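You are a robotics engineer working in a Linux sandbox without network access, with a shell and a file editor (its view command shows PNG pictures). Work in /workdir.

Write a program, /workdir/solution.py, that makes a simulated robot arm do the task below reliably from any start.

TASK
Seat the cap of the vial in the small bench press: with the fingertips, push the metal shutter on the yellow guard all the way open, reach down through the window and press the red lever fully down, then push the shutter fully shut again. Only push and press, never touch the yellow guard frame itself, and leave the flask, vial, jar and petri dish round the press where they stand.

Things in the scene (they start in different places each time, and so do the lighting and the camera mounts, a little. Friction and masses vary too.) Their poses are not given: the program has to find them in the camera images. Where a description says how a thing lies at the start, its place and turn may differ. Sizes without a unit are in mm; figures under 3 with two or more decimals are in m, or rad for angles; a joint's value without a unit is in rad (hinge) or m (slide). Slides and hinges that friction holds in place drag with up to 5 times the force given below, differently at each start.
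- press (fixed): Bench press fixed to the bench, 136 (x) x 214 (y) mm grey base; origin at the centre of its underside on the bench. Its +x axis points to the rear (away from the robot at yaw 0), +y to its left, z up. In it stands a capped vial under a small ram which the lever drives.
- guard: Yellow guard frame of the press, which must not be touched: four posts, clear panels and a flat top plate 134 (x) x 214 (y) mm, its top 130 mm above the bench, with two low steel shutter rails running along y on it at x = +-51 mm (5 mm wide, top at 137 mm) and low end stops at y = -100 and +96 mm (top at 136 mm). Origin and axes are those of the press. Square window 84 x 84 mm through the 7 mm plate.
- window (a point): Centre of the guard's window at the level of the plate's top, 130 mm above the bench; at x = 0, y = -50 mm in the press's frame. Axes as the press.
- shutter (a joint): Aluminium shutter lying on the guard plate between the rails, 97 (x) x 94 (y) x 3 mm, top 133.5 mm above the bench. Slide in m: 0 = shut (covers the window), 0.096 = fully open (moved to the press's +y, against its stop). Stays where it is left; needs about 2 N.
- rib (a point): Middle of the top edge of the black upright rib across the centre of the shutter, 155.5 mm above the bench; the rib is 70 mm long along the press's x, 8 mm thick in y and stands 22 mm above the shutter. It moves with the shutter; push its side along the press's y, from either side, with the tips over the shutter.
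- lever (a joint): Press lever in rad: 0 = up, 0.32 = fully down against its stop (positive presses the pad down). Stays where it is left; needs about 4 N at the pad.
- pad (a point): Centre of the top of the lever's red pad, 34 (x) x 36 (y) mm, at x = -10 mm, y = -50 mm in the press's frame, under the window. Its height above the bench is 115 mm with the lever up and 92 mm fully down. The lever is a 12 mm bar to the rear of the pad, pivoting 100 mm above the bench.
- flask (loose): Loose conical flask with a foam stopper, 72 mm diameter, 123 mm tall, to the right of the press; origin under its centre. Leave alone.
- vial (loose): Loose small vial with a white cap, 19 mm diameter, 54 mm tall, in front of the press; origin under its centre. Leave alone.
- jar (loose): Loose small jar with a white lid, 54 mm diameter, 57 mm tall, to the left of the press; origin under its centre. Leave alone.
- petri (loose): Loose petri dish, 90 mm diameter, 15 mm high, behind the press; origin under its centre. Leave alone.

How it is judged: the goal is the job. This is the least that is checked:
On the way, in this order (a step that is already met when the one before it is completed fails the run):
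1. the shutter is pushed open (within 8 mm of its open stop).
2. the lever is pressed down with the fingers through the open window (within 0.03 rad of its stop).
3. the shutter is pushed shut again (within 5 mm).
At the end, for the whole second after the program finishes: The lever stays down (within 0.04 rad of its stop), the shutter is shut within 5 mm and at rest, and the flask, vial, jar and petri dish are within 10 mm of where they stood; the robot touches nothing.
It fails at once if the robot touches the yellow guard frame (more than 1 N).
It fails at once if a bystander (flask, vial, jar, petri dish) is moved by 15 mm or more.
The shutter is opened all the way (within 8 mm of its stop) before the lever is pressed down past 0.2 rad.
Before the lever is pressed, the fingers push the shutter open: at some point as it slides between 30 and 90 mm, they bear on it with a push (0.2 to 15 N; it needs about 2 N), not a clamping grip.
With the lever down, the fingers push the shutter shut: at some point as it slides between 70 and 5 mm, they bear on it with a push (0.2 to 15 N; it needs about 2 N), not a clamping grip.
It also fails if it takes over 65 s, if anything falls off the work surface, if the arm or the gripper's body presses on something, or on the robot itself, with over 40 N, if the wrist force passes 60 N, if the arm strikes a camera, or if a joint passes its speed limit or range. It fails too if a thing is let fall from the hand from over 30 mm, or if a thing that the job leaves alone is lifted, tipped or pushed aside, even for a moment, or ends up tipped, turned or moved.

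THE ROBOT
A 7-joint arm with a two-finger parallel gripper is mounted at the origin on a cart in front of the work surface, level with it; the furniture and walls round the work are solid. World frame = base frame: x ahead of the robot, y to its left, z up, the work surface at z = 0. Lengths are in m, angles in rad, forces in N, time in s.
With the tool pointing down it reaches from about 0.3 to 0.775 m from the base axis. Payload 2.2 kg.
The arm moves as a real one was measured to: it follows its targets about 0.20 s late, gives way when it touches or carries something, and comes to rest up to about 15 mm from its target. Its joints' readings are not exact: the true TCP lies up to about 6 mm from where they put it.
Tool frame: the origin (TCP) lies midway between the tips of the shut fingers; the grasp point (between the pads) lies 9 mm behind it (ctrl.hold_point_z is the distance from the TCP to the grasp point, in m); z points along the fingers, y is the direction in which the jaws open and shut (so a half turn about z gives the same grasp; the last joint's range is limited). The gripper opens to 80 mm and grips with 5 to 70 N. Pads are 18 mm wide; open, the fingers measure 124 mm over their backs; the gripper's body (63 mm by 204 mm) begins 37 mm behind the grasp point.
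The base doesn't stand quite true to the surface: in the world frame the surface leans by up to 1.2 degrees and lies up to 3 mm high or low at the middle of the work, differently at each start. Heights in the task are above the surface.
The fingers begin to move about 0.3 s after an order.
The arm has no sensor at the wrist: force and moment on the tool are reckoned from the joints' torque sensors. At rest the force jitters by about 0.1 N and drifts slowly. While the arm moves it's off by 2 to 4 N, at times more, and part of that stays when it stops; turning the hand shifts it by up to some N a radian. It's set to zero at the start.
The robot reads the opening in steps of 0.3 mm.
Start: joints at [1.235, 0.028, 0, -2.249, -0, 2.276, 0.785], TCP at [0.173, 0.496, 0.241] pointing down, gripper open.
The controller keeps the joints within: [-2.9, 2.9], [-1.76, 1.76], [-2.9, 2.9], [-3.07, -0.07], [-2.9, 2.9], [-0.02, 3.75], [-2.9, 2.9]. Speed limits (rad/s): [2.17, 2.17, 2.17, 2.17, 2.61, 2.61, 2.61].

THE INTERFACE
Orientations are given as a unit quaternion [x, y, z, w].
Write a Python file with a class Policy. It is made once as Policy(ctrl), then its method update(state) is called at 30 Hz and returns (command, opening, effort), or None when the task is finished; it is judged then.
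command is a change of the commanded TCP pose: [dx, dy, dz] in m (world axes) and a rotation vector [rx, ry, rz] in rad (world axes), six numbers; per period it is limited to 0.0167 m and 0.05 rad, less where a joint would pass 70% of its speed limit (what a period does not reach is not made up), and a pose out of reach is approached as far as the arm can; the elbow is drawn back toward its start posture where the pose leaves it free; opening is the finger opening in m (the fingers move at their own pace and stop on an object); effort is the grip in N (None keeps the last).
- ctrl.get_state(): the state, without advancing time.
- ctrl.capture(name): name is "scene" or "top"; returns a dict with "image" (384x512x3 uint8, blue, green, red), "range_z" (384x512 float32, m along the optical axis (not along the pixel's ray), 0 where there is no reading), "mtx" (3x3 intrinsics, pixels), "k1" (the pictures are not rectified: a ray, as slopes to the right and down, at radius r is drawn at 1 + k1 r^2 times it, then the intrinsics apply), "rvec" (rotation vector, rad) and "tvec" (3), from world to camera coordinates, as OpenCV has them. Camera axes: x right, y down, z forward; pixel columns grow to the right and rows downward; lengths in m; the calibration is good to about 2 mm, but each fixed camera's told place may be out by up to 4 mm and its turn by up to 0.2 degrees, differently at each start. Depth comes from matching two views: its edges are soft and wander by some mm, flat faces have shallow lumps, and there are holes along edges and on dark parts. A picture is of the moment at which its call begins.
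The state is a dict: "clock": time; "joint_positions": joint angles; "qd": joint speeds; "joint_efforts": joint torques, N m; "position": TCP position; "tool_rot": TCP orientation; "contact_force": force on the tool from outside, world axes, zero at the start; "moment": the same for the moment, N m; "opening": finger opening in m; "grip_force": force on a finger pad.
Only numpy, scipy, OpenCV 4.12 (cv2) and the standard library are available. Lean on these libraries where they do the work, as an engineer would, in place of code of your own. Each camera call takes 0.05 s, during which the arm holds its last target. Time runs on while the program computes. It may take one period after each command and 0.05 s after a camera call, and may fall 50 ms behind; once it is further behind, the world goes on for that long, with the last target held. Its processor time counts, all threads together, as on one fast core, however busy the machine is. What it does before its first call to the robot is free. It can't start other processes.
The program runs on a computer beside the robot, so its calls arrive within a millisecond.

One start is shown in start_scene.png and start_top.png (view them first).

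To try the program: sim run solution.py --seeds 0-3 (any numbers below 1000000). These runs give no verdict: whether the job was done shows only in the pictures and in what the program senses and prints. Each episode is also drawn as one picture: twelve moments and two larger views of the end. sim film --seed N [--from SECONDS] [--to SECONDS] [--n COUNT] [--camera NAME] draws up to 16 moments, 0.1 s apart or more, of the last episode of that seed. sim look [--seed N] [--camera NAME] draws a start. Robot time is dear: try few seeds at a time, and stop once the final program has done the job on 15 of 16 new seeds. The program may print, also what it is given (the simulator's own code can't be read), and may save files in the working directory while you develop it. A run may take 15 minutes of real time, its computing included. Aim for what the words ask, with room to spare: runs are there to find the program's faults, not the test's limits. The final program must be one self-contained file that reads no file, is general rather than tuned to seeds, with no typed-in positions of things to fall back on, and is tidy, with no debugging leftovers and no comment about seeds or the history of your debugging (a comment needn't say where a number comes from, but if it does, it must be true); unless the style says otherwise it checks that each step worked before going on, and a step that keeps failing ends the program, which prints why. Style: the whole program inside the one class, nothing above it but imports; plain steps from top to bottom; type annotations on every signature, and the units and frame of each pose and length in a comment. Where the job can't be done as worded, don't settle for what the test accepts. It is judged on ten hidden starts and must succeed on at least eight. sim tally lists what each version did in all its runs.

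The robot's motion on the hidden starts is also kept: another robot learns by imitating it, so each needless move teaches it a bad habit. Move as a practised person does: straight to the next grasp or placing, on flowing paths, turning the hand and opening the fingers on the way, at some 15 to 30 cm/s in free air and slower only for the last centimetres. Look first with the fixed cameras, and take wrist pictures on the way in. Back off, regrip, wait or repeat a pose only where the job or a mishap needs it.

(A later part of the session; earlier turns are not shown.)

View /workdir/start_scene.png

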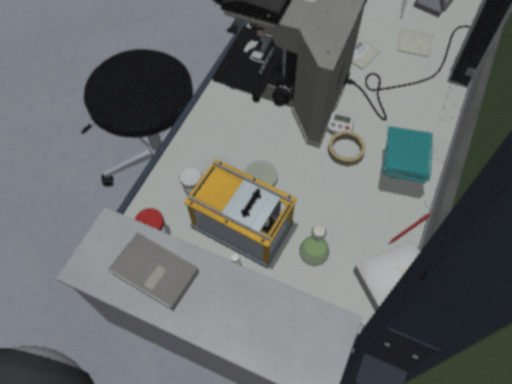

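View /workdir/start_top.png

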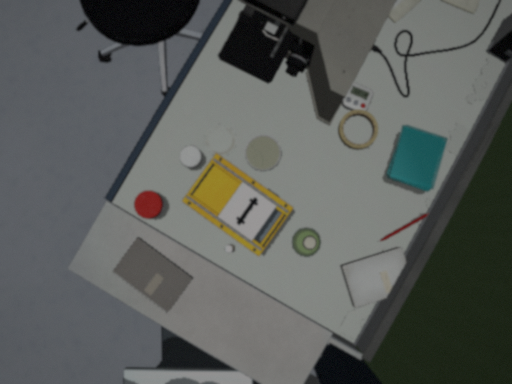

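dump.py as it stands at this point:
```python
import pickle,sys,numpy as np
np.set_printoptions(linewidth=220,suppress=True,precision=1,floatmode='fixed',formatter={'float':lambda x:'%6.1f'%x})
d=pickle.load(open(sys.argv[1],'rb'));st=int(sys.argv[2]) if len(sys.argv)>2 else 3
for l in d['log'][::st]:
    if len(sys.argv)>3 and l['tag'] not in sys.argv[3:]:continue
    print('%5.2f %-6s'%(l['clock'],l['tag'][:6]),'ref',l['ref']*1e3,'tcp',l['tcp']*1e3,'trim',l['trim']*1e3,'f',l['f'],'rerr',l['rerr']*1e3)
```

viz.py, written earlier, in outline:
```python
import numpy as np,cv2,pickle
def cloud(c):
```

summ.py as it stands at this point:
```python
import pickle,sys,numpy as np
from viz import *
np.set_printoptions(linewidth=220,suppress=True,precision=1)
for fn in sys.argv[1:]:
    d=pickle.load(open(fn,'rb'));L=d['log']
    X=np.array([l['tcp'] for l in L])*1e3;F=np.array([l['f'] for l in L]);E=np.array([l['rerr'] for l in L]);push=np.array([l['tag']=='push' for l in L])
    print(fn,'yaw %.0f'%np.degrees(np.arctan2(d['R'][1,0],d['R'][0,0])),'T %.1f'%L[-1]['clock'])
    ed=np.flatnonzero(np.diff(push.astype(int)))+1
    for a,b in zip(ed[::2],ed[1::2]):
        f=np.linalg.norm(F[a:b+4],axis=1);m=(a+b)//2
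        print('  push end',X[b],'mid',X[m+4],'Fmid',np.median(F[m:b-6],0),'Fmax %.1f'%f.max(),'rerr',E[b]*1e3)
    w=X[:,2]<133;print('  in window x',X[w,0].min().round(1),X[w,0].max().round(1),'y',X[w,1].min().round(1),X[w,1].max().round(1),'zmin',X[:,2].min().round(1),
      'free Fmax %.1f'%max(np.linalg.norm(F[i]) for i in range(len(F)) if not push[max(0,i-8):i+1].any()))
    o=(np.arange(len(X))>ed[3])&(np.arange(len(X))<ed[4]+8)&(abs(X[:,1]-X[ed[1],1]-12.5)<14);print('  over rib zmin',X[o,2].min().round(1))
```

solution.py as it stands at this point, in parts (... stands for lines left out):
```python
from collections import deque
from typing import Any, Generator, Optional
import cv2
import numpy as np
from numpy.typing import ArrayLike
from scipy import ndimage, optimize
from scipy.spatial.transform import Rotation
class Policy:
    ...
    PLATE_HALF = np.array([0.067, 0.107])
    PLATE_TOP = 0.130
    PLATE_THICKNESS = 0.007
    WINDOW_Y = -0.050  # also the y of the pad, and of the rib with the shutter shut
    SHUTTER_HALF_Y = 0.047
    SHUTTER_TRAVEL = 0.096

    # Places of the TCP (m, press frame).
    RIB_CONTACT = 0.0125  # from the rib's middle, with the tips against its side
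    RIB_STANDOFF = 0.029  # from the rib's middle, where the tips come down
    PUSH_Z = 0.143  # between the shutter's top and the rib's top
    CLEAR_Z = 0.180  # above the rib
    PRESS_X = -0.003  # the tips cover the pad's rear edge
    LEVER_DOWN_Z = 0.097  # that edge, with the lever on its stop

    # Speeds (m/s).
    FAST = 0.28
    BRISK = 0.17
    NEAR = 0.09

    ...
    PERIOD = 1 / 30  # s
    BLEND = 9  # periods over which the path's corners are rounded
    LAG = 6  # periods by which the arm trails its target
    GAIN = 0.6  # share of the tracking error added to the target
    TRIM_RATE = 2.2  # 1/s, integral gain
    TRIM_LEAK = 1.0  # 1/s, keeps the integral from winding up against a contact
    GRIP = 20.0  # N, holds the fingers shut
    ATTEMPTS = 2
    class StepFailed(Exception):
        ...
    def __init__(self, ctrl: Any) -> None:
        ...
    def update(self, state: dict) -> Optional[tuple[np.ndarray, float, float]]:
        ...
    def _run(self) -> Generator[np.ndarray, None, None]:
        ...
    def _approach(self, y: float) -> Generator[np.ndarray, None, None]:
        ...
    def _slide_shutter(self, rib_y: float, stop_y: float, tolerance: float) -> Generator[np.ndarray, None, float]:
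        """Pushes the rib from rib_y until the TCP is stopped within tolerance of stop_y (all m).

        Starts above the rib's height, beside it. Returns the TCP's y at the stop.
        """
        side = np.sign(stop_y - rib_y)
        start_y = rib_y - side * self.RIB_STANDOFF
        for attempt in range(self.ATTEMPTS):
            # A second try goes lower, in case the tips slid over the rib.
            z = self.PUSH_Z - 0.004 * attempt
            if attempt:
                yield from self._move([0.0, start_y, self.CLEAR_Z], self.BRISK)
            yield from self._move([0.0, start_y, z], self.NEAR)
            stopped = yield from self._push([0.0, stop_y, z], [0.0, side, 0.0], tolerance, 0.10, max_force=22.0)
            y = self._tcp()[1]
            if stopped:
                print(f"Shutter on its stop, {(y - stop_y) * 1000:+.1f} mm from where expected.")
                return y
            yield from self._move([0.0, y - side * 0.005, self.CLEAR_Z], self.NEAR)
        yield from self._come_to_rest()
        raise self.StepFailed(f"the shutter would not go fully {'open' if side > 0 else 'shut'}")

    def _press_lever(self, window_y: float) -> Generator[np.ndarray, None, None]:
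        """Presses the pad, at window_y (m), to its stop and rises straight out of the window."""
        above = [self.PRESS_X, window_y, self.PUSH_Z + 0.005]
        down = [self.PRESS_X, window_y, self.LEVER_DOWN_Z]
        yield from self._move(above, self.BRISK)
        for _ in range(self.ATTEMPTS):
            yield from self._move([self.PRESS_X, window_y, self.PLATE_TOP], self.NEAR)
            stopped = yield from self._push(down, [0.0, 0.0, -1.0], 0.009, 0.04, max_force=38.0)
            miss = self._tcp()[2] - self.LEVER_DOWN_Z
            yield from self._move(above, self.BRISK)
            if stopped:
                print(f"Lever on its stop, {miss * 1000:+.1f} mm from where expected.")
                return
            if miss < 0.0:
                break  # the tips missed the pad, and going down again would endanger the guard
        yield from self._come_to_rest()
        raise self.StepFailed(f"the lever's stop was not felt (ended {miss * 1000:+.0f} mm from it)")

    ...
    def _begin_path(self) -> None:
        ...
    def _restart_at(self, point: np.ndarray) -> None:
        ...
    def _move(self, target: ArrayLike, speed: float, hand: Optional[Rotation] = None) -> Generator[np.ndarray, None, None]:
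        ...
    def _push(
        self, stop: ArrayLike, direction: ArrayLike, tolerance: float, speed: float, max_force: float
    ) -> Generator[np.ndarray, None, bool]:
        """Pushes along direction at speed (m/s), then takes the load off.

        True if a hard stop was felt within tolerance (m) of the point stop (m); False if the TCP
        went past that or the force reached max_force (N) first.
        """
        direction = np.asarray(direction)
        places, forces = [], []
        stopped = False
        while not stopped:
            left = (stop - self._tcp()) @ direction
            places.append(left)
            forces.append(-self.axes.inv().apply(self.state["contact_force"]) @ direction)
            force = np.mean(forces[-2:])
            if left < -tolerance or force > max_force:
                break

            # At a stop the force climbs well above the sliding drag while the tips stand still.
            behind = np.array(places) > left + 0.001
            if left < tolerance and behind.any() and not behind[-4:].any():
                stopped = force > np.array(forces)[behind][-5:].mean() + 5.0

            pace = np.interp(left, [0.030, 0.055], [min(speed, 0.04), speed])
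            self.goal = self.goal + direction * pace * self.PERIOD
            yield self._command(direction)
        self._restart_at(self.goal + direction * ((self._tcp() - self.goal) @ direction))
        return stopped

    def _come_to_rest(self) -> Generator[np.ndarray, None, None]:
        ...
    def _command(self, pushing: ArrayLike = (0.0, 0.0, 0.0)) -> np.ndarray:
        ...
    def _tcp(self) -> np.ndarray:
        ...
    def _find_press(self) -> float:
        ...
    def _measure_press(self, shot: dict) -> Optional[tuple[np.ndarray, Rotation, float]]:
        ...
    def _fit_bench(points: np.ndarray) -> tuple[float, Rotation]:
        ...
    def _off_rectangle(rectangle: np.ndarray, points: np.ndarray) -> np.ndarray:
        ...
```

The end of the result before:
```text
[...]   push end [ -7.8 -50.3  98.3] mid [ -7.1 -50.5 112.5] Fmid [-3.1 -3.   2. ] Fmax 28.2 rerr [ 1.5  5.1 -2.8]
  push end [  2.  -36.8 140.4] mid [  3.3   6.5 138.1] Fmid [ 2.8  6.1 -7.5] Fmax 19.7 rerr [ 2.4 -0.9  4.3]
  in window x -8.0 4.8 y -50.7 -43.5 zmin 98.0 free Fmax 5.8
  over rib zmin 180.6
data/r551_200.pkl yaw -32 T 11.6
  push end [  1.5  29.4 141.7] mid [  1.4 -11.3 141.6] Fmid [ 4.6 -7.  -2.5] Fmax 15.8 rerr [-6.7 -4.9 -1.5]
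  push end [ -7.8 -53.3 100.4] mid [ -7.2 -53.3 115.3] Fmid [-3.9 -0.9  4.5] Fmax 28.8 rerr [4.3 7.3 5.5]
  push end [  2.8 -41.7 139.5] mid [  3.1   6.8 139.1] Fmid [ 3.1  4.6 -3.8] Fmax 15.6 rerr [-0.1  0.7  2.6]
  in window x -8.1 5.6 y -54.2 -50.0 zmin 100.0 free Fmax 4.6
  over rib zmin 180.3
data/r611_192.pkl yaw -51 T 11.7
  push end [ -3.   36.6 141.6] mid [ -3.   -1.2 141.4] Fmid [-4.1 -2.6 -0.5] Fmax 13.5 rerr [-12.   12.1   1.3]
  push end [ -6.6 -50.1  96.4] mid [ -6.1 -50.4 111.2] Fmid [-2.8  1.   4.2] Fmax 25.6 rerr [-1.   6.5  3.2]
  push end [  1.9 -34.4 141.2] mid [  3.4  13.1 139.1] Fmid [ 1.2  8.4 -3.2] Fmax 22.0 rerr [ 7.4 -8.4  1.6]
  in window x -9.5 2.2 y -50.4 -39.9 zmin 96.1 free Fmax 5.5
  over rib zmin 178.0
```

```bash
cd /workdir; for f in data/r520* data/r551*; do python3 dump.py $f 1 | awk '$1>5.8 && $1<8.0' | cut -c1-135; echo; done; sim film --seed 1 --from 4.5 --to 11 --n 16 --camera top
```

```text
 5.83 free   ref [  -1.0    0.3  144.7] tcp [  -4.6    2.2  143.0] trim [  -2.5   -1.6    5.0] f [   1.4    3.8    0.1] rerr [   0.2   
 5.87 free   ref [  -1.2   -5.3  145.0] tcp [  -5.5   -2.9  143.5] trim [  -1.7   -2.0    4.9] f [   0.1    2.6   -1.6] rerr [   0.2   
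 5.90 free   ref [  -1.4  -10.9  145.3] tcp [  -6.3   -8.3  144.3] trim [  -0.8   -2.3    4.6] f [  -0.4    3.2   -0.5] rerr [   0.2   
 5.93 free   ref [  -1.6  -16.4  145.7] tcp [  -7.1  -13.9  145.2] trim [   0.1   -2.4    4.1] f [   1.1    2.4   -0.5] rerr [   0.3   
 5.97 free   ref [  -1.8  -22.0  146.0] tcp [  -7.7  -19.6  146.4] trim [   0.9   -2.5    3.5] f [  -0.1    2.0    0.3] rerr [   0.5   
 6.00 free   ref [  -2.0  -27.6  146.3] tcp [  -8.2  -25.3  147.6] trim [   1.6   -2.5    2.7] f [   0.4    1.0   -0.5] rerr [   0.6   
 6.03 free   ref [  -2.2  -33.1  146.7] tcp [  -8.5  -31.0  148.8] trim [   2.2   -2.6    1.9] f [   1.3    1.3    2.3] rerr [   0.7   
 6.07 push   ref [  -2.4  -38.1  146.6] tcp [  -8.7  -36.4  149.8] trim [   2.7   -2.4    1.2] f [   2.0    2.1    0.2] rerr [   0.6   
 6.10 push   ref [  -2.5  -42.4  146.2] tcp [  -8.7  -41.5  150.5] trim [   3.1   -1.9    0.5] f [  -0.5    1.8   -2.3] rerr [   0.4   
 6.13 push   ref [  -2.7  -46.1  145.4] tcp [  -8.6  -46.0  150.6] trim [   3.4   -1.4   -0.2] f [  -0.1    1.6   -0.4] rerr [   0.1   
 6.17 push   ref [  -2.8  -49.2  144.3] tcp [  -8.4  -49.9  150.2] trim [   3.6   -0.9   -0.7] f [   0.1   -0.9    1.8] rerr [  -0.2   
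 6.20 push   ref [  -2.9  -51.7  142.8] tcp [  -8.2  -53.0  149.1] trim [   3.8   -0.4   -1.1] f [  -1.7    2.2    1.1] rerr [  -0.4   
 6.23 push   ref [  -2.9  -53.5  140.9] tcp [  -8.0  -55.2  147.4] trim [   4.1    0.0   -1.3] f [   1.0    1.8    0.9] rerr [  -0.1   
 6.27 push   ref [  -3.0  -54.8  138.8] tcp [  -8.0  -56.6  145.2] trim [   4.3    0.3   -1.3] f [  -0.9    0.9   -0.3] rerr [   0.6   
 6.30 push   ref [  -3.0  -55.4  136.6] tcp [  -7.9  -57.1  142.5] trim [   4.6    0.4   -1.1] f [  -0.1    2.0   -0.0] rerr [   1.7   
 6.33 push   ref [  -3.0  -55.4  134.1] tcp [  -7.9  -57.0  139.6] trim [   4.9    0.5   -0.9] f [   0.6    0.8    0.1] rerr [   3.0   
 6.37 push   ref [  -3.0  -55.4  131.9] tcp [  -7.8  -56.3  136.6] trim [   5.1    0.1   -0.5] f [   1.9    0.3   -1.2] rerr [   4.5   
 6.40 push   ref [  -3.0  -55.4  129.8] tcp [  -7.5  -55.4  133.6] trim [   5.2   -0.4   -0.1] f [  -0.6    2.1    0.7] rerr [   5.6   
 6.43 push   ref [  -3.0  -55.4  127.9] tcp [  -7.0  -54.4  130.7] trim [   5.1   -1.1    0.4] f [   1.5    2.9   -1.7] rerr [   6.1   
 6.47 push   ref [  -3.0  -55.4  126.2] tcp [  -6.4  -53.5  128.1] trim [   4.9   -1.8    0.9] f [   2.4    0.9   -1.8] rerr [   6.2   
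 6.50 push   ref [  -3.0  -55.4  124.7] tcp [  -5.8  -52.7  125.8] trim [   4.7   -2.4    1.3] f [   2.0    1.2    0.3] rerr [   5.8   
 6.53 push   ref [  -3.0  -55.4  123.3] tcp [  -5.2  -52.1  123.8] trim [   4.3   -3.0    1.7] f [   1.9    3.1   -0.8] rerr [   5.3   
 6.57 push   ref [  -3.0  -55.4  122.0] tcp [  -4.6  -51.8  122.0] trim [   4.0   -3.4    1.8] f [   2.2    3.6   -1.1] rerr [   4.6   
 6.60 push   ref [  -3.0  -55.4  120.7] tcp [  -4.2  -51.7  120.6] trim [   3.7   -3.7    1.9] f [   2.2    2.0   -0.4] rerr [   4.0   
 6.63 push   ref [  -3.0  -55.4  119.3] tcp [  -3.9  -51.9  119.4] trim [   3.5   -3.8    1.7] f [   2.8    2.9    0.4] rerr [   3.6   
 6.67 push   ref [  -3.0  -55.4  118.0] tcp [  -3.7  -52.4  118.3] trim [   3.4   -3.7    1.5] f [   0.7    3.0    1.4] rerr [   3.3   
 6.70 push   ref [  -3.0  -55.4  116.7] tcp [  -3.7  -52.9  117.5] trim [   3.3   -3.5    1.1] f [  -1.8    4.9    4.5] rerr [   3.3   
 6.73 push   ref [  -3.0  -55.4  115.3] tcp [  -3.8  -52.8  117.1] trim [   3.4   -3.6    0.5] f [  -1.4    3.6    3.5] rerr [   4.3   
 6.77 push   ref [  -3.0  -55.4  114.0] tcp [  -3.8  -52.8  117.0] trim [   3.3   -3.7   -0.3] f [  -1.3    3.7    4.7] rerr [   5.2   
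 6.80 push   ref [  -3.0  -55.4  112.7] tcp [  -3.8  -52.8  116.9] trim [   3.3   -3.9   -1.1] f [  -0.5    4.3    4.4] rerr [   6.1   
 6.83 push   ref [  -3.0  -55.4  111.3] tcp [  -3.9  -52.8  116.7] trim [   3.3   -4.0   -1.8] f [  -1.9    5.3    4.7] rerr [   6.8   
 6.87 push   ref [  -3.0  -55.4  110.0] tcp [  -3.9  -52.8  116.6] trim [   3.3   -4.1   -2.6] f [  -1.5    6.1    4.7] rerr [   7.6   
 6.90 push   ref [  -3.0  -55.4  108.7] tcp [  -3.9  -52.8  116.2] trim [   3.3   -4.2   -3.2] f [  -2.0    5.1    4.3] rerr [   8.4   
 6.93 push   ref [  -3.0  -55.4  107.3] tcp [  -4.1  -52.8  115.6] trim [   3.3   -4.3   -3.7] f [  -0.9    5.8    5.6] rerr [   9.0   
 6.97 push   ref [  -3.0  -55.4  106.0] tcp [  -4.2  -52.8  114.7] trim [   3.4   -4.4   -4.0] f [  -1.0    5.5    6.2] rerr [   9.6   
 7.00 push   ref [  -3.0  -55.4  104.7] tcp [  -4.4  -52.8  113.5] trim [   3.6   -4.5   -4.1] f [  -0.8    4.8    6.7] rerr [   9.9   
 7.03 push   ref [  -3.0  -55.4  103.3] tcp [  -4.6  -52.8  112.0] trim [   3.7   -4.6   -4.1] f [  -2.9    3.9    3.8] rerr [  10.1   
 7.07 push   ref [  -3.0  -55.4  102.0] tcp [  -4.8  -52.9  110.4] trim [   3.9   -4.6   -3.9] f [  -3.5    2.0    5.9] rerr [  10.1   
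 7.10 push   ref [  -3.0  -55.4  100.7] tcp [  -5.0  -52.8  108.5] trim [   4.0   -4.7   -3.6] f [  -4.6    4.1    5.7] rerr [  10.0   
 7.13 push   ref [  -3.0  -55.4   99.3] tcp [  -5.1  -52.9  106.6] trim [   4.1   -4.8   -3.3] f [  -4.3    4.2    6.2] rerr [   9.9   
 7.17 push   ref [  -3.0  -55.4   98.0] tcp [  -5.1  -52.9  104.7] trim [   4.2   -4.9   -3.0] f [  -3.4    5.3    2.8] rerr [   9.6   
 7.20 push   ref [  -3.0  -55.4   96.7] tcp [  -5.1  -52.9  102.8] trim [   4.3   -5.0   -2.7] f [  -2.8    3.0    4.9] rerr [   9.4   
 7.23 push   ref [  -3.0  -55.4   95.3] tcp [  -5.0  -52.8  101.0] trim [   4.3   -5.0   -2.4] f [  -6.7    6.2   16.7] rerr [   9.2   
 7.27 push   ref [  -3.0  -55.4   94.0] tcp [  -4.9  -52.9  100.9] trim [   4.2   -5.1   -3.2] f [ -12.2    6.8   17.4] rerr [   8.9   
 7.30 push   ref [  -3.0  -55.4   92.7] tcp [  -5.0  -52.9  101.1] trim [   4.3   -5.1   -4.2] f [  -7.3    5.8    9.6] rerr [   9.0   
 7.33 push   ref [  -3.0  -55.4   91.3] tcp [  -5.0  -52.8  101.1] trim [   4.4   -5.2   -5.0] f [  -8.0    5.8   13.4] rerr [   9.3   
 7.37 free   ref [  -3.0  -55.4  101.0] tcp [  -5.0  -52.9  101.0] trim [   4.4   -5.3   -7.3] f [  -7.8    5.6   14.5] rerr [   9.4   
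 7.40 free   ref [  -3.0  -55.4  101.0] tcp [  -5.0  -52.9  101.0] trim [   4.5   -5.3    0.8] f [  -8.3    5.7   15.4] rerr [   9.6   
 7.43 free   ref [  -3.0  -55.4  101.0] tcp [  -5.0  -52.9  100.9] trim [   4.5   -5.4    0.9] f [  -9.8    6.2   16.8] rerr [   9.7   
 7.47 free   ref [  -3.0  -55.4  101.0] tcp [  -5.0  -52.9  101.0] trim [   4.5   -5.4    0.7] f [  -9.7    6.4   14.0] rerr [   9.6   
 7.50 free   ref [  -3.0  -55.4  101.0] tcp [  -4.8  -53.0  101.5] trim [   4.4   -5.4    0.4] f [  -4.4    5.4    5.7] rerr [   8.9   
 7.53 free   ref [  -3.0  -55.4  101.0] tcp [  -4.6  -53.3  101.9] trim [   4.3   -5.2    0.1] f [  -1.2    3.3    1.3] rerr [   7.5   
 7.57 free   ref [  -3.0  -55.4  101.7] tcp [  -4.1  -53.9  102.4] trim [   4.0   -4.8    0.1] f [   0.8    2.5    0.3] rerr [   5.4   
 7.60 free   ref [  -3.0  -55.4  103.0] tcp [  -3.6  -54.7  102.9] trim [   3.6   -4.3    0.6] f [   1.2    2.8   -1.3] rerr [   3.4   
 7.63 free   ref [  -3.0  -55.4  104.9] tcp [  -3.0  -55.6  103.7] trim [   3.1   -3.6    1.4] f [   3.9    1.4   -0.4] rerr [   1.3   
 7.67 free   ref [  -3.0  -55.4  107.5] tcp [  -2.2  -56.6  104.6] trim [   2.5   -2.8    2.5] f [   2.1    2.0   -0.5] rerr [  -0.6   
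 7.70 free   ref [  -3.0  -55.4  110.8] tcp [  -1.3  -57.5  106.0] trim [   1.8   -2.0    4.0] f [   1.6    2.1   -0.3] rerr [  -2.6   
 7.73 free   ref [  -3.0  -55.4  114.7] tcp [  -0.3  -58.3  107.8] trim [   0.9   -1.2    5.7] f [   2.1    2.0   -0.7] rerr [  -4.4   
 7.77 free   ref [  -3.0  -55.4  119.3] tcp [   0.5  -58.7  110.2] trim [   0.1   -0.6    7.6] f [   1.2    2.0    0.3] rerr [  -5.4   
 7.80 free   ref [  -3.0  -55.4  124.5] tcp [   1.1  -58.7  113.4] trim [  -0.7   -0.3    9.6] f [   1.0    1.2   -1.1] rerr [  -5.6   
 7.83 free   ref [  -3.0  -54.9  130.1] tcp [   1.5  -58.3  117.3] trim [  -1.3    0.1   11.4] f [   0.7    1.5   -2.4] rerr [  -5.0   
 7.87 free   ref [  -2.9  -53.9  135.4] tcp [   1.9  -57.3  122.0] trim [  -1.9    0.4   12.7] f [   2.8    1.1   -2.5] rerr [  -3.9   
 7.90 free   ref [  -2.8  -52.4  140.3] tcp [   2.2  -55.8  127.4] trim [  -2.4    0.7   13.2] f [   0.5    1.5   -1.1] rerr [  -2.4   
 7.93 free   ref [  -2.7  -50.4  145.0] tcp [   2.5  -53.9  133.3] trim [  -2.9    1.0   13.1] f [   2.6    0.4   -0.2] rerr [  -0.7   
 7.97 free   ref [  -2.5  -47.9  149.4] tcp [   2.7  -51.5  139.7] trim [  -3.3    1.4   12.5] f [   2.7   -0.0   -1.0] rerr [   1.0   

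 5.83 free   ref [  -0.5   16.4  143.8] tcp [   2.7   20.1  140.4] trim [  -4.1   -2.7    4.8] f [   0.6   -0.0    0.0] rerr [  -0.1   
 5.87 free   ref [  -0.6   12.1  144.0] tcp [   2.8   16.4  140.3] trim [  -4.5   -3.4    5.1] f [   1.3   -1.3    0.4] rerr [   0.0   
 5.90 free   ref [  -0.8    7.1  144.3] tcp [   3.0   12.0  140.4] trim [  -4.9   -4.0    5.5] f [  -3.1    0.9   -0.0] rerr [   0.2   
 5.93 free   ref [  -1.0    1.6  144.7] tcp [   3.0    6.8  140.5] trim [  -5.2   -4.7    5.8] f [   0.8   -0.9   -0.4] rerr [   0.4   
 5.97 free   ref [  -1.2   -4.0  145.0] tcp [   2.9    1.2  140.8] trim [  -5.5   -4.9    6.1] f [   0.2    0.6    0.1] rerr [   0.8   
 6.00 free   ref [  -1.4   -9.6  145.3] tcp [   2.8   -4.9  141.1] trim [  -5.8   -4.9    6.2] f [   0.8    0.7   -0.3] rerr [   1.3   
 6.03 free   ref [  -1.6  -15.1  145.7] tcp [   2.6  -11.4  141.7] trim [  -6.0   -4.6    6.3] f [   0.9   -0.9   -0.9] rerr [   1.7   
 6.07 free   ref [  -1.8  -20.7  146.0] tcp [   2.3  -18.0  142.3] trim [  -6.1   -4.0    6.2] f [   0.2   -1.7    0.1] rerr [   2.1   
 6.10 free   ref [  -2.0  -26.3  146.3] tcp [   1.9  -24.7  143.0] trim [  -6.1   -3.4    6.1] f [   0.4   -1.4   -1.1] rerr [   2.4   
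 6.13 free   ref [  -2.2  -31.8  146.7] tcp [   1.4  -31.2  143.7] trim [  -6.1   -2.8    6.0] f [   1.6   -2.5   -0.3] rerr [   2.7   
 6.17 push   ref [  -2.4  -36.8  146.6] tcp [   0.8  -37.3  144.4] trim [  -5.9   -2.0    5.4] f [   1.1   -2.1   -0.3] rerr [   2.9   
 6.20 push   ref [  -2.5  -41.1  146.2] tcp [   0.0  -42.8  144.8] trim [  -5.6   -1.1    4.8] f [   2.7   -1.3    0.5] rerr [   3.1   
 6.23 push   ref [  -2.7  -44.8  145.4] tcp [  -0.7  -47.6  145.0] trim [  -5.2   -0.1    4.0] f [   2.5   -1.4    0.3] rerr [   3.2   
 6.27 push   ref [  -2.8  -47.9  144.3] tcp [  -1.4  -51.6  144.9] trim [  -4.8    0.8    3.3] f [   1.1   -3.9   -1.2] rerr [   3.3   
 6.30 push   ref [  -2.9  -50.4  142.8] tcp [  -2.1  -54.7  144.4] trim [  -4.4    1.4    2.6] f [   3.2   -3.5    0.4] rerr [   3.4   
 6.33 push   ref [  -2.9  -52.2  140.9] tcp [  -2.6  -56.7  143.5] trim [  -4.0    1.9    1.9] f [   2.0   -1.7   -0.3] rerr [   3.4   
 6.37 push   ref [  -3.0  -53.5  138.8] tcp [  -3.3  -57.8  142.2] trim [  -3.5    2.2    1.3] f [   0.4   -2.4   -0.9] rerr [   3.7   
 6.40 push   ref [  -3.0  -54.1  136.6] tcp [  -4.2  -57.9  140.7] trim [  -2.8    2.2    0.7] f [   0.4   -1.4    1.2] rerr [   4.0   
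 6.43 push   ref [  -3.0  -54.1  134.1] tcp [  -5.0  -57.3  139.1] trim [  -2.0    2.0    0.1] f [  -0.1   -2.5    0.5] rerr [   4.4   
 6.47 push   ref [  -3.0  -54.1  131.9] tcp [  -5.9  -56.2  137.3] trim [  -1.2    1.5   -0.3] f [  -1.3   -2.5   -0.9] rerr [   4.7   
 6.50 push   ref [  -3.0  -54.1  129.8] tcp [  -6.5  -54.8  135.4] trim [  -0.4    0.7   -0.5] f [  -0.3   -3.0    0.0] rerr [   5.0   
 6.53 push   ref [  -3.0  -54.1  127.9] tcp [  -7.1  -53.4  133.4] trim [   0.3   -0.2   -0.5] f [   1.7   -0.2    1.6] rerr [   5.1   
 6.57 push   ref [  -3.0  -54.1  126.2] tcp [  -7.4  -52.0  131.3] trim [   0.8   -1.2   -0.4] f [   0.0   -0.4   -0.9] rerr [   5.2   
 6.60 push   ref [  -3.0  -54.1  124.7] tcp [  -7.4  -51.0  129.3] trim [   1.3   -2.0   -0.1] f [  -0.6   -1.3   -0.0] rerr [   5.0   
 6.63 push   ref [  -3.0  -54.1  123.3] tcp [  -7.4  -50.3  127.2] trim [   1.6   -2.7    0.2] f [   0.1   -1.0    1.4] rerr [   4.8   
 6.67 push   ref [  -3.0  -54.1  122.0] tcp [  -7.4  -50.0  125.1] trim [   2.0   -3.2    0.6] f [   1.0   -0.7   -0.9] rerr [   4.4   
 6.70 push   ref [  -3.0  -54.1  120.7] tcp [  -7.4  -50.2  123.2] trim [   2.3   -3.3    0.9] f [   2.1   -0.9   -1.2] rerr [   3.9   
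 6.73 push   ref [  -3.0  -54.1  119.3] tcp [  -7.3  -50.7  121.3] trim [   2.6   -3.2    1.1] f [   1.7    0.1   -1.1] rerr [   3.4   
 6.77 push   ref [  -3.0  -54.1  118.0] tcp [  -7.2  -51.5  119.6] trim [   2.9   -2.9    1.3] f [   2.4    0.1   -0.9] rerr [   2.8   
 6.80 push   ref [  -3.0  -54.1  116.7] tcp [  -7.1  -52.5  118.0] trim [   3.1   -2.4    1.4] f [   1.9   -1.0   -0.9] rerr [   2.4   
 6.83 push   ref [  -3.0  -54.1  115.3] tcp [  -7.0  -53.3  116.6] trim [   3.3   -1.9    1.3] f [  -1.6    1.3    4.7] rerr [   2.3   
 6.87 push   ref [  -3.0  -54.1  114.0] tcp [  -7.1  -53.3  115.9] trim [   3.6   -1.9    0.9] f [  -2.6    1.3    4.2] rerr [   3.0   
 6.90 push   ref [  -3.0  -54.1  112.7] tcp [  -7.2  -53.2  115.5] trim [   4.0   -2.0    0.3] f [  -2.6    0.1    3.6] rerr [   3.6   
 6.93 push   ref [  -3.0  -54.1  111.3] tcp [  -7.2  -53.3  115.3] trim [   4.2   -1.9   -0.5] f [  -3.0    0.5    3.7] rerr [   4.1   
 6.97 push   ref [  -3.0  -54.1  110.0] tcp [  -7.3  -53.3  115.1] trim [   4.5   -2.0   -1.3] f [  -3.3   -0.2    4.5] rerr [   4.6   
 7.00 push   ref [  -3.0  -54.1  108.7] tcp [  -7.3  -53.3  114.9] trim [   4.8   -2.0   -2.0] f [  -3.4   -0.7    5.3] rerr [   5.0   
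 7.03 push   ref [  -3.0  -54.1  107.3] tcp [  -7.3  -53.3  114.5] trim [   5.0   -2.0   -2.6] f [  -4.4   -1.2    5.7] rerr [   5.2   
 7.07 push   ref [  -3.0  -54.1  106.0] tcp [  -7.4  -53.3  113.9] trim [   5.3   -2.0   -3.1] f [  -4.3   -1.7    4.1] rerr [   5.3   
 7.10 push   ref [  -3.0  -54.1  104.7] tcp [  -7.5  -53.3  113.0] trim [   5.6   -2.0   -3.4] f [  -5.0   -2.0    5.0] rerr [   5.3   
 7.13 push   ref [  -3.0  -54.1  103.3] tcp [  -7.7  -53.3  111.8] trim [   6.0   -2.0   -3.6] f [  -4.6    0.7    5.7] rerr [   5.2   
 7.17 push   ref [  -3.0  -54.1  102.0] tcp [  -7.8  -53.3  110.4] trim [   6.3   -2.0   -3.5] f [  -4.9   -1.3    6.0] rerr [   5.0   
 7.20 push   ref [  -3.0  -54.1  100.7] tcp [  -7.9  -53.3  108.7] trim [   6.6   -2.0   -3.4] f [  -8.0   -1.5    4.5] rerr [   4.7   
 7.23 push   ref [  -3.0  -54.1   99.3] tcp [  -8.0  -53.3  106.8] trim [   6.9   -2.0   -3.1] f [  -5.1   -2.5    4.1] rerr [   4.4   
 7.27 push   ref [  -3.0  -54.1   98.0] tcp [  -8.1  -53.3  104.9] trim [   7.2   -2.0   -2.8] f [  -5.5   -0.6    5.1] rerr [   4.1   
 7.30 push   ref [  -3.0  -54.1   96.7] tcp [  -8.1  -53.3  102.9] trim [   7.4   -2.0   -2.5] f [  -3.1   -0.8    3.9] rerr [   3.8   
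 7.33 push   ref [  -3.0  -54.1   95.3] tcp [  -8.0  -53.3  101.0] trim [   7.6   -2.0   -2.1] f [  -6.1    1.0    6.0] rerr [   3.5   
 7.37 push   ref [  -3.0  -54.1   94.0] tcp [  -7.8  -53.2  100.0] trim [   7.7   -2.1   -2.4] f [ -15.4    0.9   24.3] rerr [   3.5   
 7.40 push   ref [  -3.0  -54.1   92.7] tcp [  -7.7  -53.3  100.5] trim [   7.8   -2.1   -3.6] f [ -13.1    1.1   11.2] rerr [   3.6   
 7.43 push   ref [  -3.0  -54.1   91.3] tcp [  -7.8  -53.3  100.5] trim [   8.1   -2.1   -4.4] f [  -9.9    0.8   13.1] rerr [   4.0   
 7.47 free   ref [  -3.0  -54.1  100.4] tcp [  -7.8  -53.3  100.4] trim [   8.2   -2.1   -6.1] f [ -11.0    0.5   12.6] rerr [   4.3   
 7.50 free   ref [  -3.0  -54.1  100.4] tcp [  -7.8  -53.3  100.4] trim [   8.4   -2.1    1.1] f [ -11.5    0.2   13.7] rerr [   4.7   
 7.53 free   ref [  -3.0  -54.1  100.4] tcp [  -7.9  -53.3  100.4] trim [   8.6   -2.1    1.1] f [ -10.8   -0.4   14.8] rerr [   5.2   
 7.57 free   ref [  -3.0  -54.1  100.4] tcp [  -7.8  -53.3  100.5] trim [   8.7   -2.1    1.0] f [ -11.9   -0.0   12.7] rerr [   5.4   
 7.60 free   ref [  -3.0  -54.1  100.4] tcp [  -7.6  -53.3  100.9] trim [   8.8   -2.1    0.6] f [  -9.3    0.4    5.9] rerr [   5.1   
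 7.63 free   ref [  -3.0  -54.1  100.4] tcp [  -7.6  -53.3  101.1] trim [   8.9   -2.1    0.5] f [  -8.8   -0.4    3.3] rerr [   4.3   
 7.67 free   ref [  -3.0  -54.1  101.1] tcp [  -7.6  -53.3  101.1] trim [   9.0   -2.1    0.8] f [  -8.0   -0.2    2.2] rerr [   3.2   
 7.70 free   ref [  -3.0  -54.1  102.4] tcp [  -7.5  -53.3  101.2] trim [   9.1   -2.1    1.6] f [  -6.0   -0.7    0.7] rerr [   2.1   
 7.73 free   ref [  -3.0  -54.1  104.4] tcp [  -7.1  -53.3  101.7] trim [   9.0   -2.1    2.7] f [  -3.2   -0.0    0.0] rerr [   1.0   
 7.77 free   ref [  -3.0  -54.1  107.0] tcp [  -5.8  -53.5  102.7] trim [   8.2   -2.0    3.9] f [  -2.4   -1.1   -1.2] rerr [  -0.1   
 7.80 free   ref [  -3.0  -54.1  110.3] tcp [  -3.6  -53.7  104.4] trim [   6.7   -1.8    5.3] f [  -0.3   -0.6   -2.5] rerr [  -0.8   
 7.83 free   ref [  -3.0  -54.1  114.3] tcp [  -1.2  -53.9  106.8] trim [   4.9   -1.7    6.7] f [   2.0   -0.5   -0.2] rerr [  -1.2   
 7.87 free   ref [  -3.0  -54.1  118.9] tcp [   1.1  -54.1  109.9] trim [   3.0   -1.5    8.2] f [   2.2   -1.5   -1.4] rerr [  -1.3  -
 7.90 free   ref [  -3.0  -54.1  124.2] tcp [   3.0  -54.2  113.6] trim [   1.3   -1.4    9.8] f [   0.7   -3.2   -2.4] rerr [  -1.2  -
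 7.93 free   ref [  -3.0  -53.6  129.9] tcp [   4.3  -54.0  118.1] trim [  -0.2   -1.1   11.3] f [   1.2   -2.4    0.3] rerr [  -0.7  -
 7.97 free   ref [  -2.9  -52.6  135.2] tcp [   5.2  -53.5  123.1] trim [  -1.4   -0.7   12.2] f [   3.3   -0.9   -2.2] rerr [  -0.0  -

picture: /workdir/pics/part_0_1.png
```

View /workdir/pics/part_0_1.png

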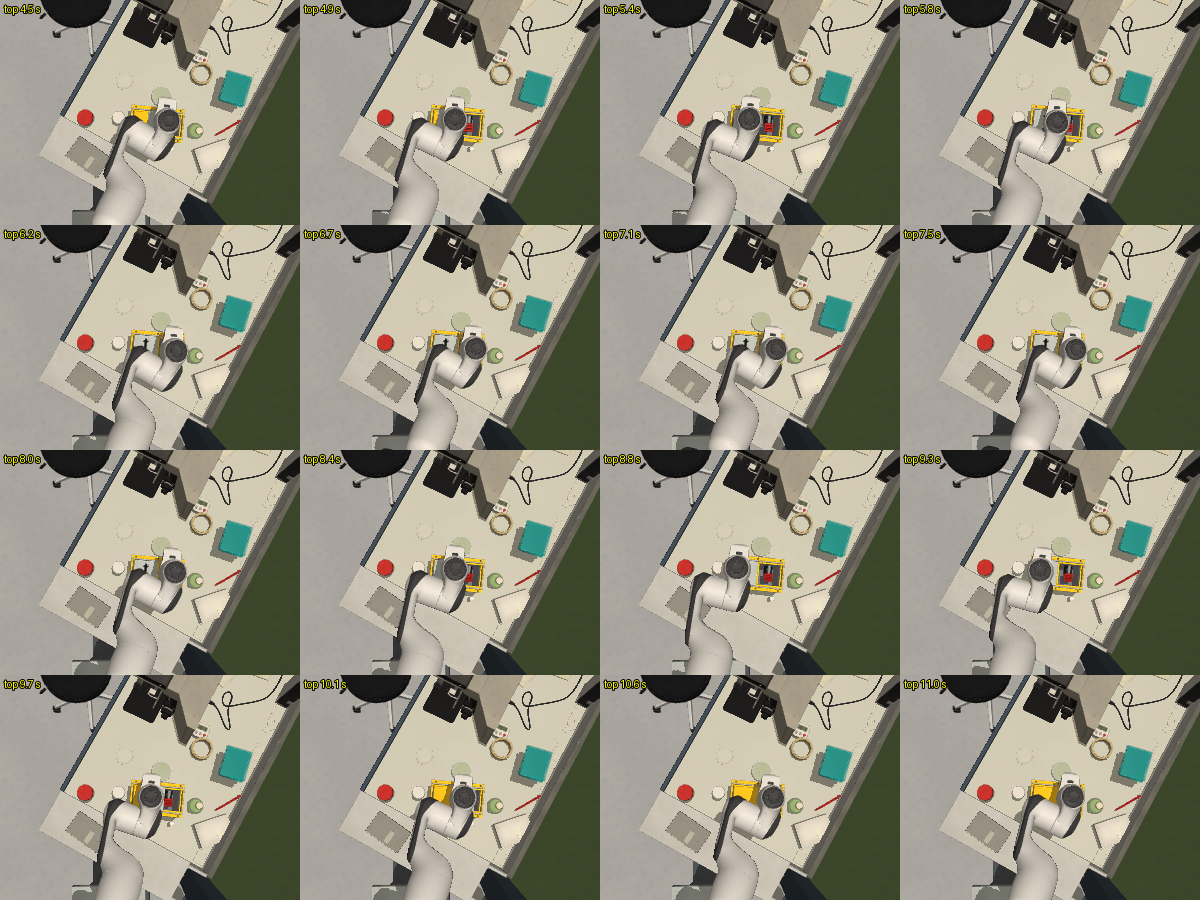

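```bash
cd /workdir; python3 - <<'E'
s=open('solution.py').read()
def rep(a,b,n=1):
    global s
    assert s.count(a)==n,(a,s.count(a));s=s.replace(a,b)
rep("PUSH_Z = 0.143","PUSH_Z = 0.145")
rep("PRESS_X = -0.003","PRESS_X = -0.001")
rep("LEVER_DOWN_Z = 0.097","LEVER_DOWN_Z = 0.098")
rep("np.mean(forces[-2:])","np.median(forces[-5:])")
rep("max_force=22.0","max_force=26.0")
rep("0.009, 0.04, max_force=38.0","0.009, 0.03, max_force=38.0")
rep("[self.PRESS_X, window_y, self.PLATE_TOP], self.NEAR","[self.PRESS_X, window_y, self.PLATE_TOP - 0.004], self.NEAR")
rep("above = [self.PRESS_X, window_y, self.PUSH_Z + 0.005]","above = [self.PRESS_X, window_y, self.PUSH_Z + 0.003]")
open('solution.py','w').write(s)
w=open('wrap.txt').read()
w=w.replace("    def update(s,st):\n","""    def _measure_press(s,shot):
        v=super()._measure_press(shot);s.pics.append((v[0],v[1].as_matrix(),shot));return v
    def _restart_at(s,p):
        s.n=getattr(s,'n',0)+1;super()._restart_at(p)
    def update(s,st):
        if getattr(s,'n',0)==3 and not hasattr(s,'a'): s.a=s.ctrl.capture('top')
        if getattr(s,'n',0)==3 and not hasattr(s,'b') and s._tcp()[1]>.064: s.b={k:s.ctrl.capture(k) for k in('top','scene')}
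""").replace("dict(log=s.log,","dict(log=s.log,pics=s.pics,a=s.a,b=s.b,")
open('wrap.txt','w').write(w)
E
cat > chk.py <<'E'
import pickle,sys,numpy as np,cv2
from viz import *
rows=[]
gx,gy=np.mgrid[-90:91,-130:131]/1e3
def rect(c,o,R,z):
    uv=proj(c,o+np.dstack([gx,gy,gx*0+z])@R.T).reshape(181,261,2).astype(np.float32)
    im=cv2.convertScaleAbs(cv2.remap(c['image'],uv,None,cv2.INTER_CUBIC),alpha=1.4);return im
for fn in sys.argv[1:]:
    d=pickle.load(open(fn,'rb'));out=fn
    V=dict(top=d['pics'][0],scene=d['pics'][1]);row=[]
    for k in V:
        o,R,_=V[k];c=d['b'][k];P=(cloud(c)-o)@R;h=cv2.cvtColor(c['image'],cv2.COLOR_BGR2HSV)
        m=((h[...,0]<8)|(h[...,0]>170))&(h[...,1]>100)&(c['range_z']>0)&(abs(P[...,0]+.012)<.01)&(abs(P[...,1]+.05)<.01)
        if m.sum()>15:
            kk=np.linalg.lstsq(np.c_[P[m][:,0]+.012,np.ones(m.sum())],P[m][:,2],rcond=None)[0]
            out+=' | %s pad z %.1f slope %.2f n%d'%(k,kk[1]*1e3,kk[0],m.sum())
    print(out)
    o,R,_=V['top'];a=rect(d['a'],o,R,.1335);cv2.line(a,(129,0),(129,40),(0,0,255));cv2.line(a,(223,0),(223,40),(0,0,255))
    row=[a,rect(d['b']['top'],o,R,.13)]
    for k in V:
        o,R,_=V[k];a=rect(d['end'][k],o,R,.1335)
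        for u in(33,127):cv2.line(a,(u,0),(u,40),(0,0,255));cv2.line(a,(u,140),(u,180),(0,0,255))
        row.append(a)
    rows.append(np.hstack(row))
cv2.imwrite('chk.png',cv2.resize(np.vstack(rows),None,fx=1.5,fy=1.5))
E
cat solution.py wrap.txt > dev.py; rm data/r*; sim run dev.py --seeds 5-9; python3 summ.py data/r*; python3 chk.py data/r*
```

View /workdir/chk.png

```text
seed 5: ran (13.42 s)
  peaks (forces smoothed over 0.04 s; joint_speed as a share of its limit): {'wrist_N': 14.34, 'joint_speed': 0.33}
  printed:
    Shutter on its stop, -1.4 mm from where expected.
    Lever on its stop, -0.3 mm from where expected.
    Shutter on its stop, -0.6 mm from where expected.
    Done: lever down, shutter shut.
    /workdir/data/r649_158.pkl [  0.76503108   0.55065383 -30.11830807]
seed 6: ran (13.55 s)
  peaks (forces smoothed over 0.04 s; joint_speed as a share of its limit): {'wrist_N': 14.51, 'joint_speed': 0.32}
  printed:
    Shutter on its stop, -2.4 mm from where expected.
    Lever on its stop, -1.1 mm from where expected.
    Shutter on its stop, -1.1 mm from where expected.
    Done: lever down, shutter shut.
    /workdir/data/r622_150.pkl [ -0.03164282   0.71485497 -11.25123714]
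seed 7: ran (13.27 s, 0.06 s of it while the program computed)
  peaks (forces smoothed over 0.04 s; joint_speed as a share of its limit): {'wrist_N': 17.02, 'joint_speed': 0.33}
  printed:
    Shutter on its stop, +1.9 mm from where expected.
    Lever on its stop, +2.6 mm from where expected.
    Shutter on its stop, +0.7 mm from where expected.
    Done: lever down, shutter shut.
    /workdir/data/r591_193.pkl [  0.83524742   0.78917037 -73.70287849]
seed 8: ran (13.38 s)
  peaks (forces smoothed over 0.04 s; joint_speed as a share of its limit): {'wrist_N': 17.13, 'joint_speed': 0.28}
  printed:
    Shutter on its stop, -0.1 mm from where expected.
    Lever on its stop, +0.2 mm from where expected.
    Shutter on its stop, -0.5 mm from where expected.
    Done: lever down, shutter shut.
    /workdir/data/r598_179.pkl [ -0.38762617   0.15390683 -46.98980929]
seed 9: ran (13.32 s)
  peaks (forces smoothed over 0.04 s; joint_speed as a share of its limit): {'wrist_N': 16.79, 'joint_speed': 0.28}
  printed:
    Shutter on its stop, -3.0 mm from where expected.
    Lever on its stop, +2.5 mm from where expected.
    Shutter on its stop, -0.4 mm from where expected.
    Done: lever down, shutter shut.
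    /workdir/data/r626_118.pkl [ -0.7356073    0.42686105 -35.70766898]
seed 5 drawn, picture: /workdir/pics/film_19_5.png
seed 6 drawn, picture: /workdir/pics/film_19_6.png
seed 7 drawn, picture: /workdir/pics/film_19_7.png
seed 8 drawn, picture: /workdir/pics/film_19_8.png
seed 9 drawn, picture: /workdir/pics/film_19_9.png
5 run
data/r591_193.pkl yaw -74 T 11.8
  push end [ -1.9  35.4 144.9] mid [ -2.   -3.7 144.8] Fmid [ 0.8 -3.6  1.4] Fmax 16.5 rerr [-14.2  10.4   1.2]
  push end [ -6.5 -50.4 100.6] mid [ -5.3 -50.7 117. ] Fmid [-1.9 -3.2  5.7] Fmax 17.9 rerr [-5.6 10.9  4.8]
  push end [  1.  -34.9 143.8] mid [  2.1  18.6 140.8] Fmid [ 2.1  1.8 -1.9] Fmax 16.9 rerr [ 8.4 -6.9 -0.5]
  in window x -7.7 6.1 y -51.9 -39.0 zmin 100.5 free Fmax 4.9
  over rib zmin 177.7
data/r598_179.pkl yaw -47 T 11.9
  push end [ -2.5  33.4 143.9] mid [ -2.5   4.7 143.7] Fmid [-5.3 -4.4  0.1] Fmax 18.3 rerr [-13.4  12.    0.8]
  push end [ -6.5 -52.   98.2] mid [ -5.2 -52.3 115. ] Fmid [-6.4  0.2  3.5] Fmax 19.4 rerr [-1.4 10.8  2.6]
  push end [  2.1 -38.1 142.6] mid [  3.4   8.5 139.5] Fmid [-0.1  7.6 -4.6] Fmax 19.9 rerr [ 4.1 -7.6  2.7]
  in window x -7.2 7.4 y -52.4 -44.1 zmin 98.1 free Fmax 6.6
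  over rib zmin 179.0
data/r622_150.pkl yaw -11 T 12.1
  push end [  4.2  31.1 143.1] mid [  4.1  -2.4 142.9] Fmid [-0.3 -5.8  0.1] Fmax 16.0 rerr [-11.1  -2.5  -1.5]
  push end [ -3.9 -52.9  96.9] mid [ -3.4 -53.1 113.9] Fmid [-6.2 -0.4  5.6] Fmax 16.3 rerr [2.6 7.3 2.8]
  push end [ -1.6 -41.  143.1] mid [ -0.7   0.4 141.7] Fmid [-0.9  4.7 -3.3] Fmax 14.5 rerr [ 3.4 -0.8  1.3]
  in window x -5.9 4.8 y -53.2 -48.1 zmin 96.8 free Fmax 4.5
  over rib zmin 177.9
data/r626_118.pkl yaw -36 T 11.9
  push end [ -1.2  30.5 144.5] mid [ -1.1  -8.3 144.3] Fmid [-0.8 -7.3 -1. ] Fmax 18.2 rerr [-13.8   6.7   0.6]
  push end [ -5.9 -54.9 100.5] mid [ -5.1 -55.1 114.5] Fmid [-3.3 -2.8  2.6] Fmax 18.3 rerr [-0.4  9.1  2.7]
  push end [  2.2 -40.9 142.5] mid [  4.    5.5 140.2] Fmid [ 3.1  4.6 -5.8] Fmax 15.5 rerr [ 3.2 -5.8  2.5]
  in window x -6.9 6.9 y -55.3 -46.5 zmin 100.3 free Fmax 6.0
  over rib zmin 179.2
data/r649_158.pkl yaw -30 T 12.0
  push end [ -0.7  32.1 144.4] mid [ -0.7  -3.8 144.2] Fmid [ 2.4 -2.5 -0.1] Fmax 10.0 rerr [-7.7  0.9  0.9]
  push end [ -5.8 -52.8  97.7] mid [ -4.6 -52.9 114.1] Fmid [-1.7 -1.6  4.2] Fmax 15.9 rerr [-0.1  9.8  2.6]
  push end [  1.9 -39.5 143.5] mid [  3.2   2.7 141.6] Fmid [ 2.8  2.  -1.2] Fmax 14.0 rerr [ 0.6 -3.4  2.8]
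  in window x -6.0 6.6 y -53.1 -46.3 zmin 97.6 free Fmax 4.5
  over rib zmin 179.7
data/r591_193.pkl | top pad z 96.1 slope 0.12 n63 | scene pad z 91.0 slope 0.66 n80
data/r598_179.pkl | top pad z 89.4 slope 0.87 n78 | scene pad z 93.3 slope 0.12 n76
data/r622_150.pkl | top pad z 91.8 slope 0.40 n75 | scene pad z 93.4 slope 0.29 n65
data/r626_118.pkl | top pad z 91.1 slope 0.46 n77 | scene pad z 95.6 slope 0.09 n68
data/r649_158.pkl | top pad z 91.9 slope 0.85 n84 | scene pad z 92.9 slope 0.05 n62
```

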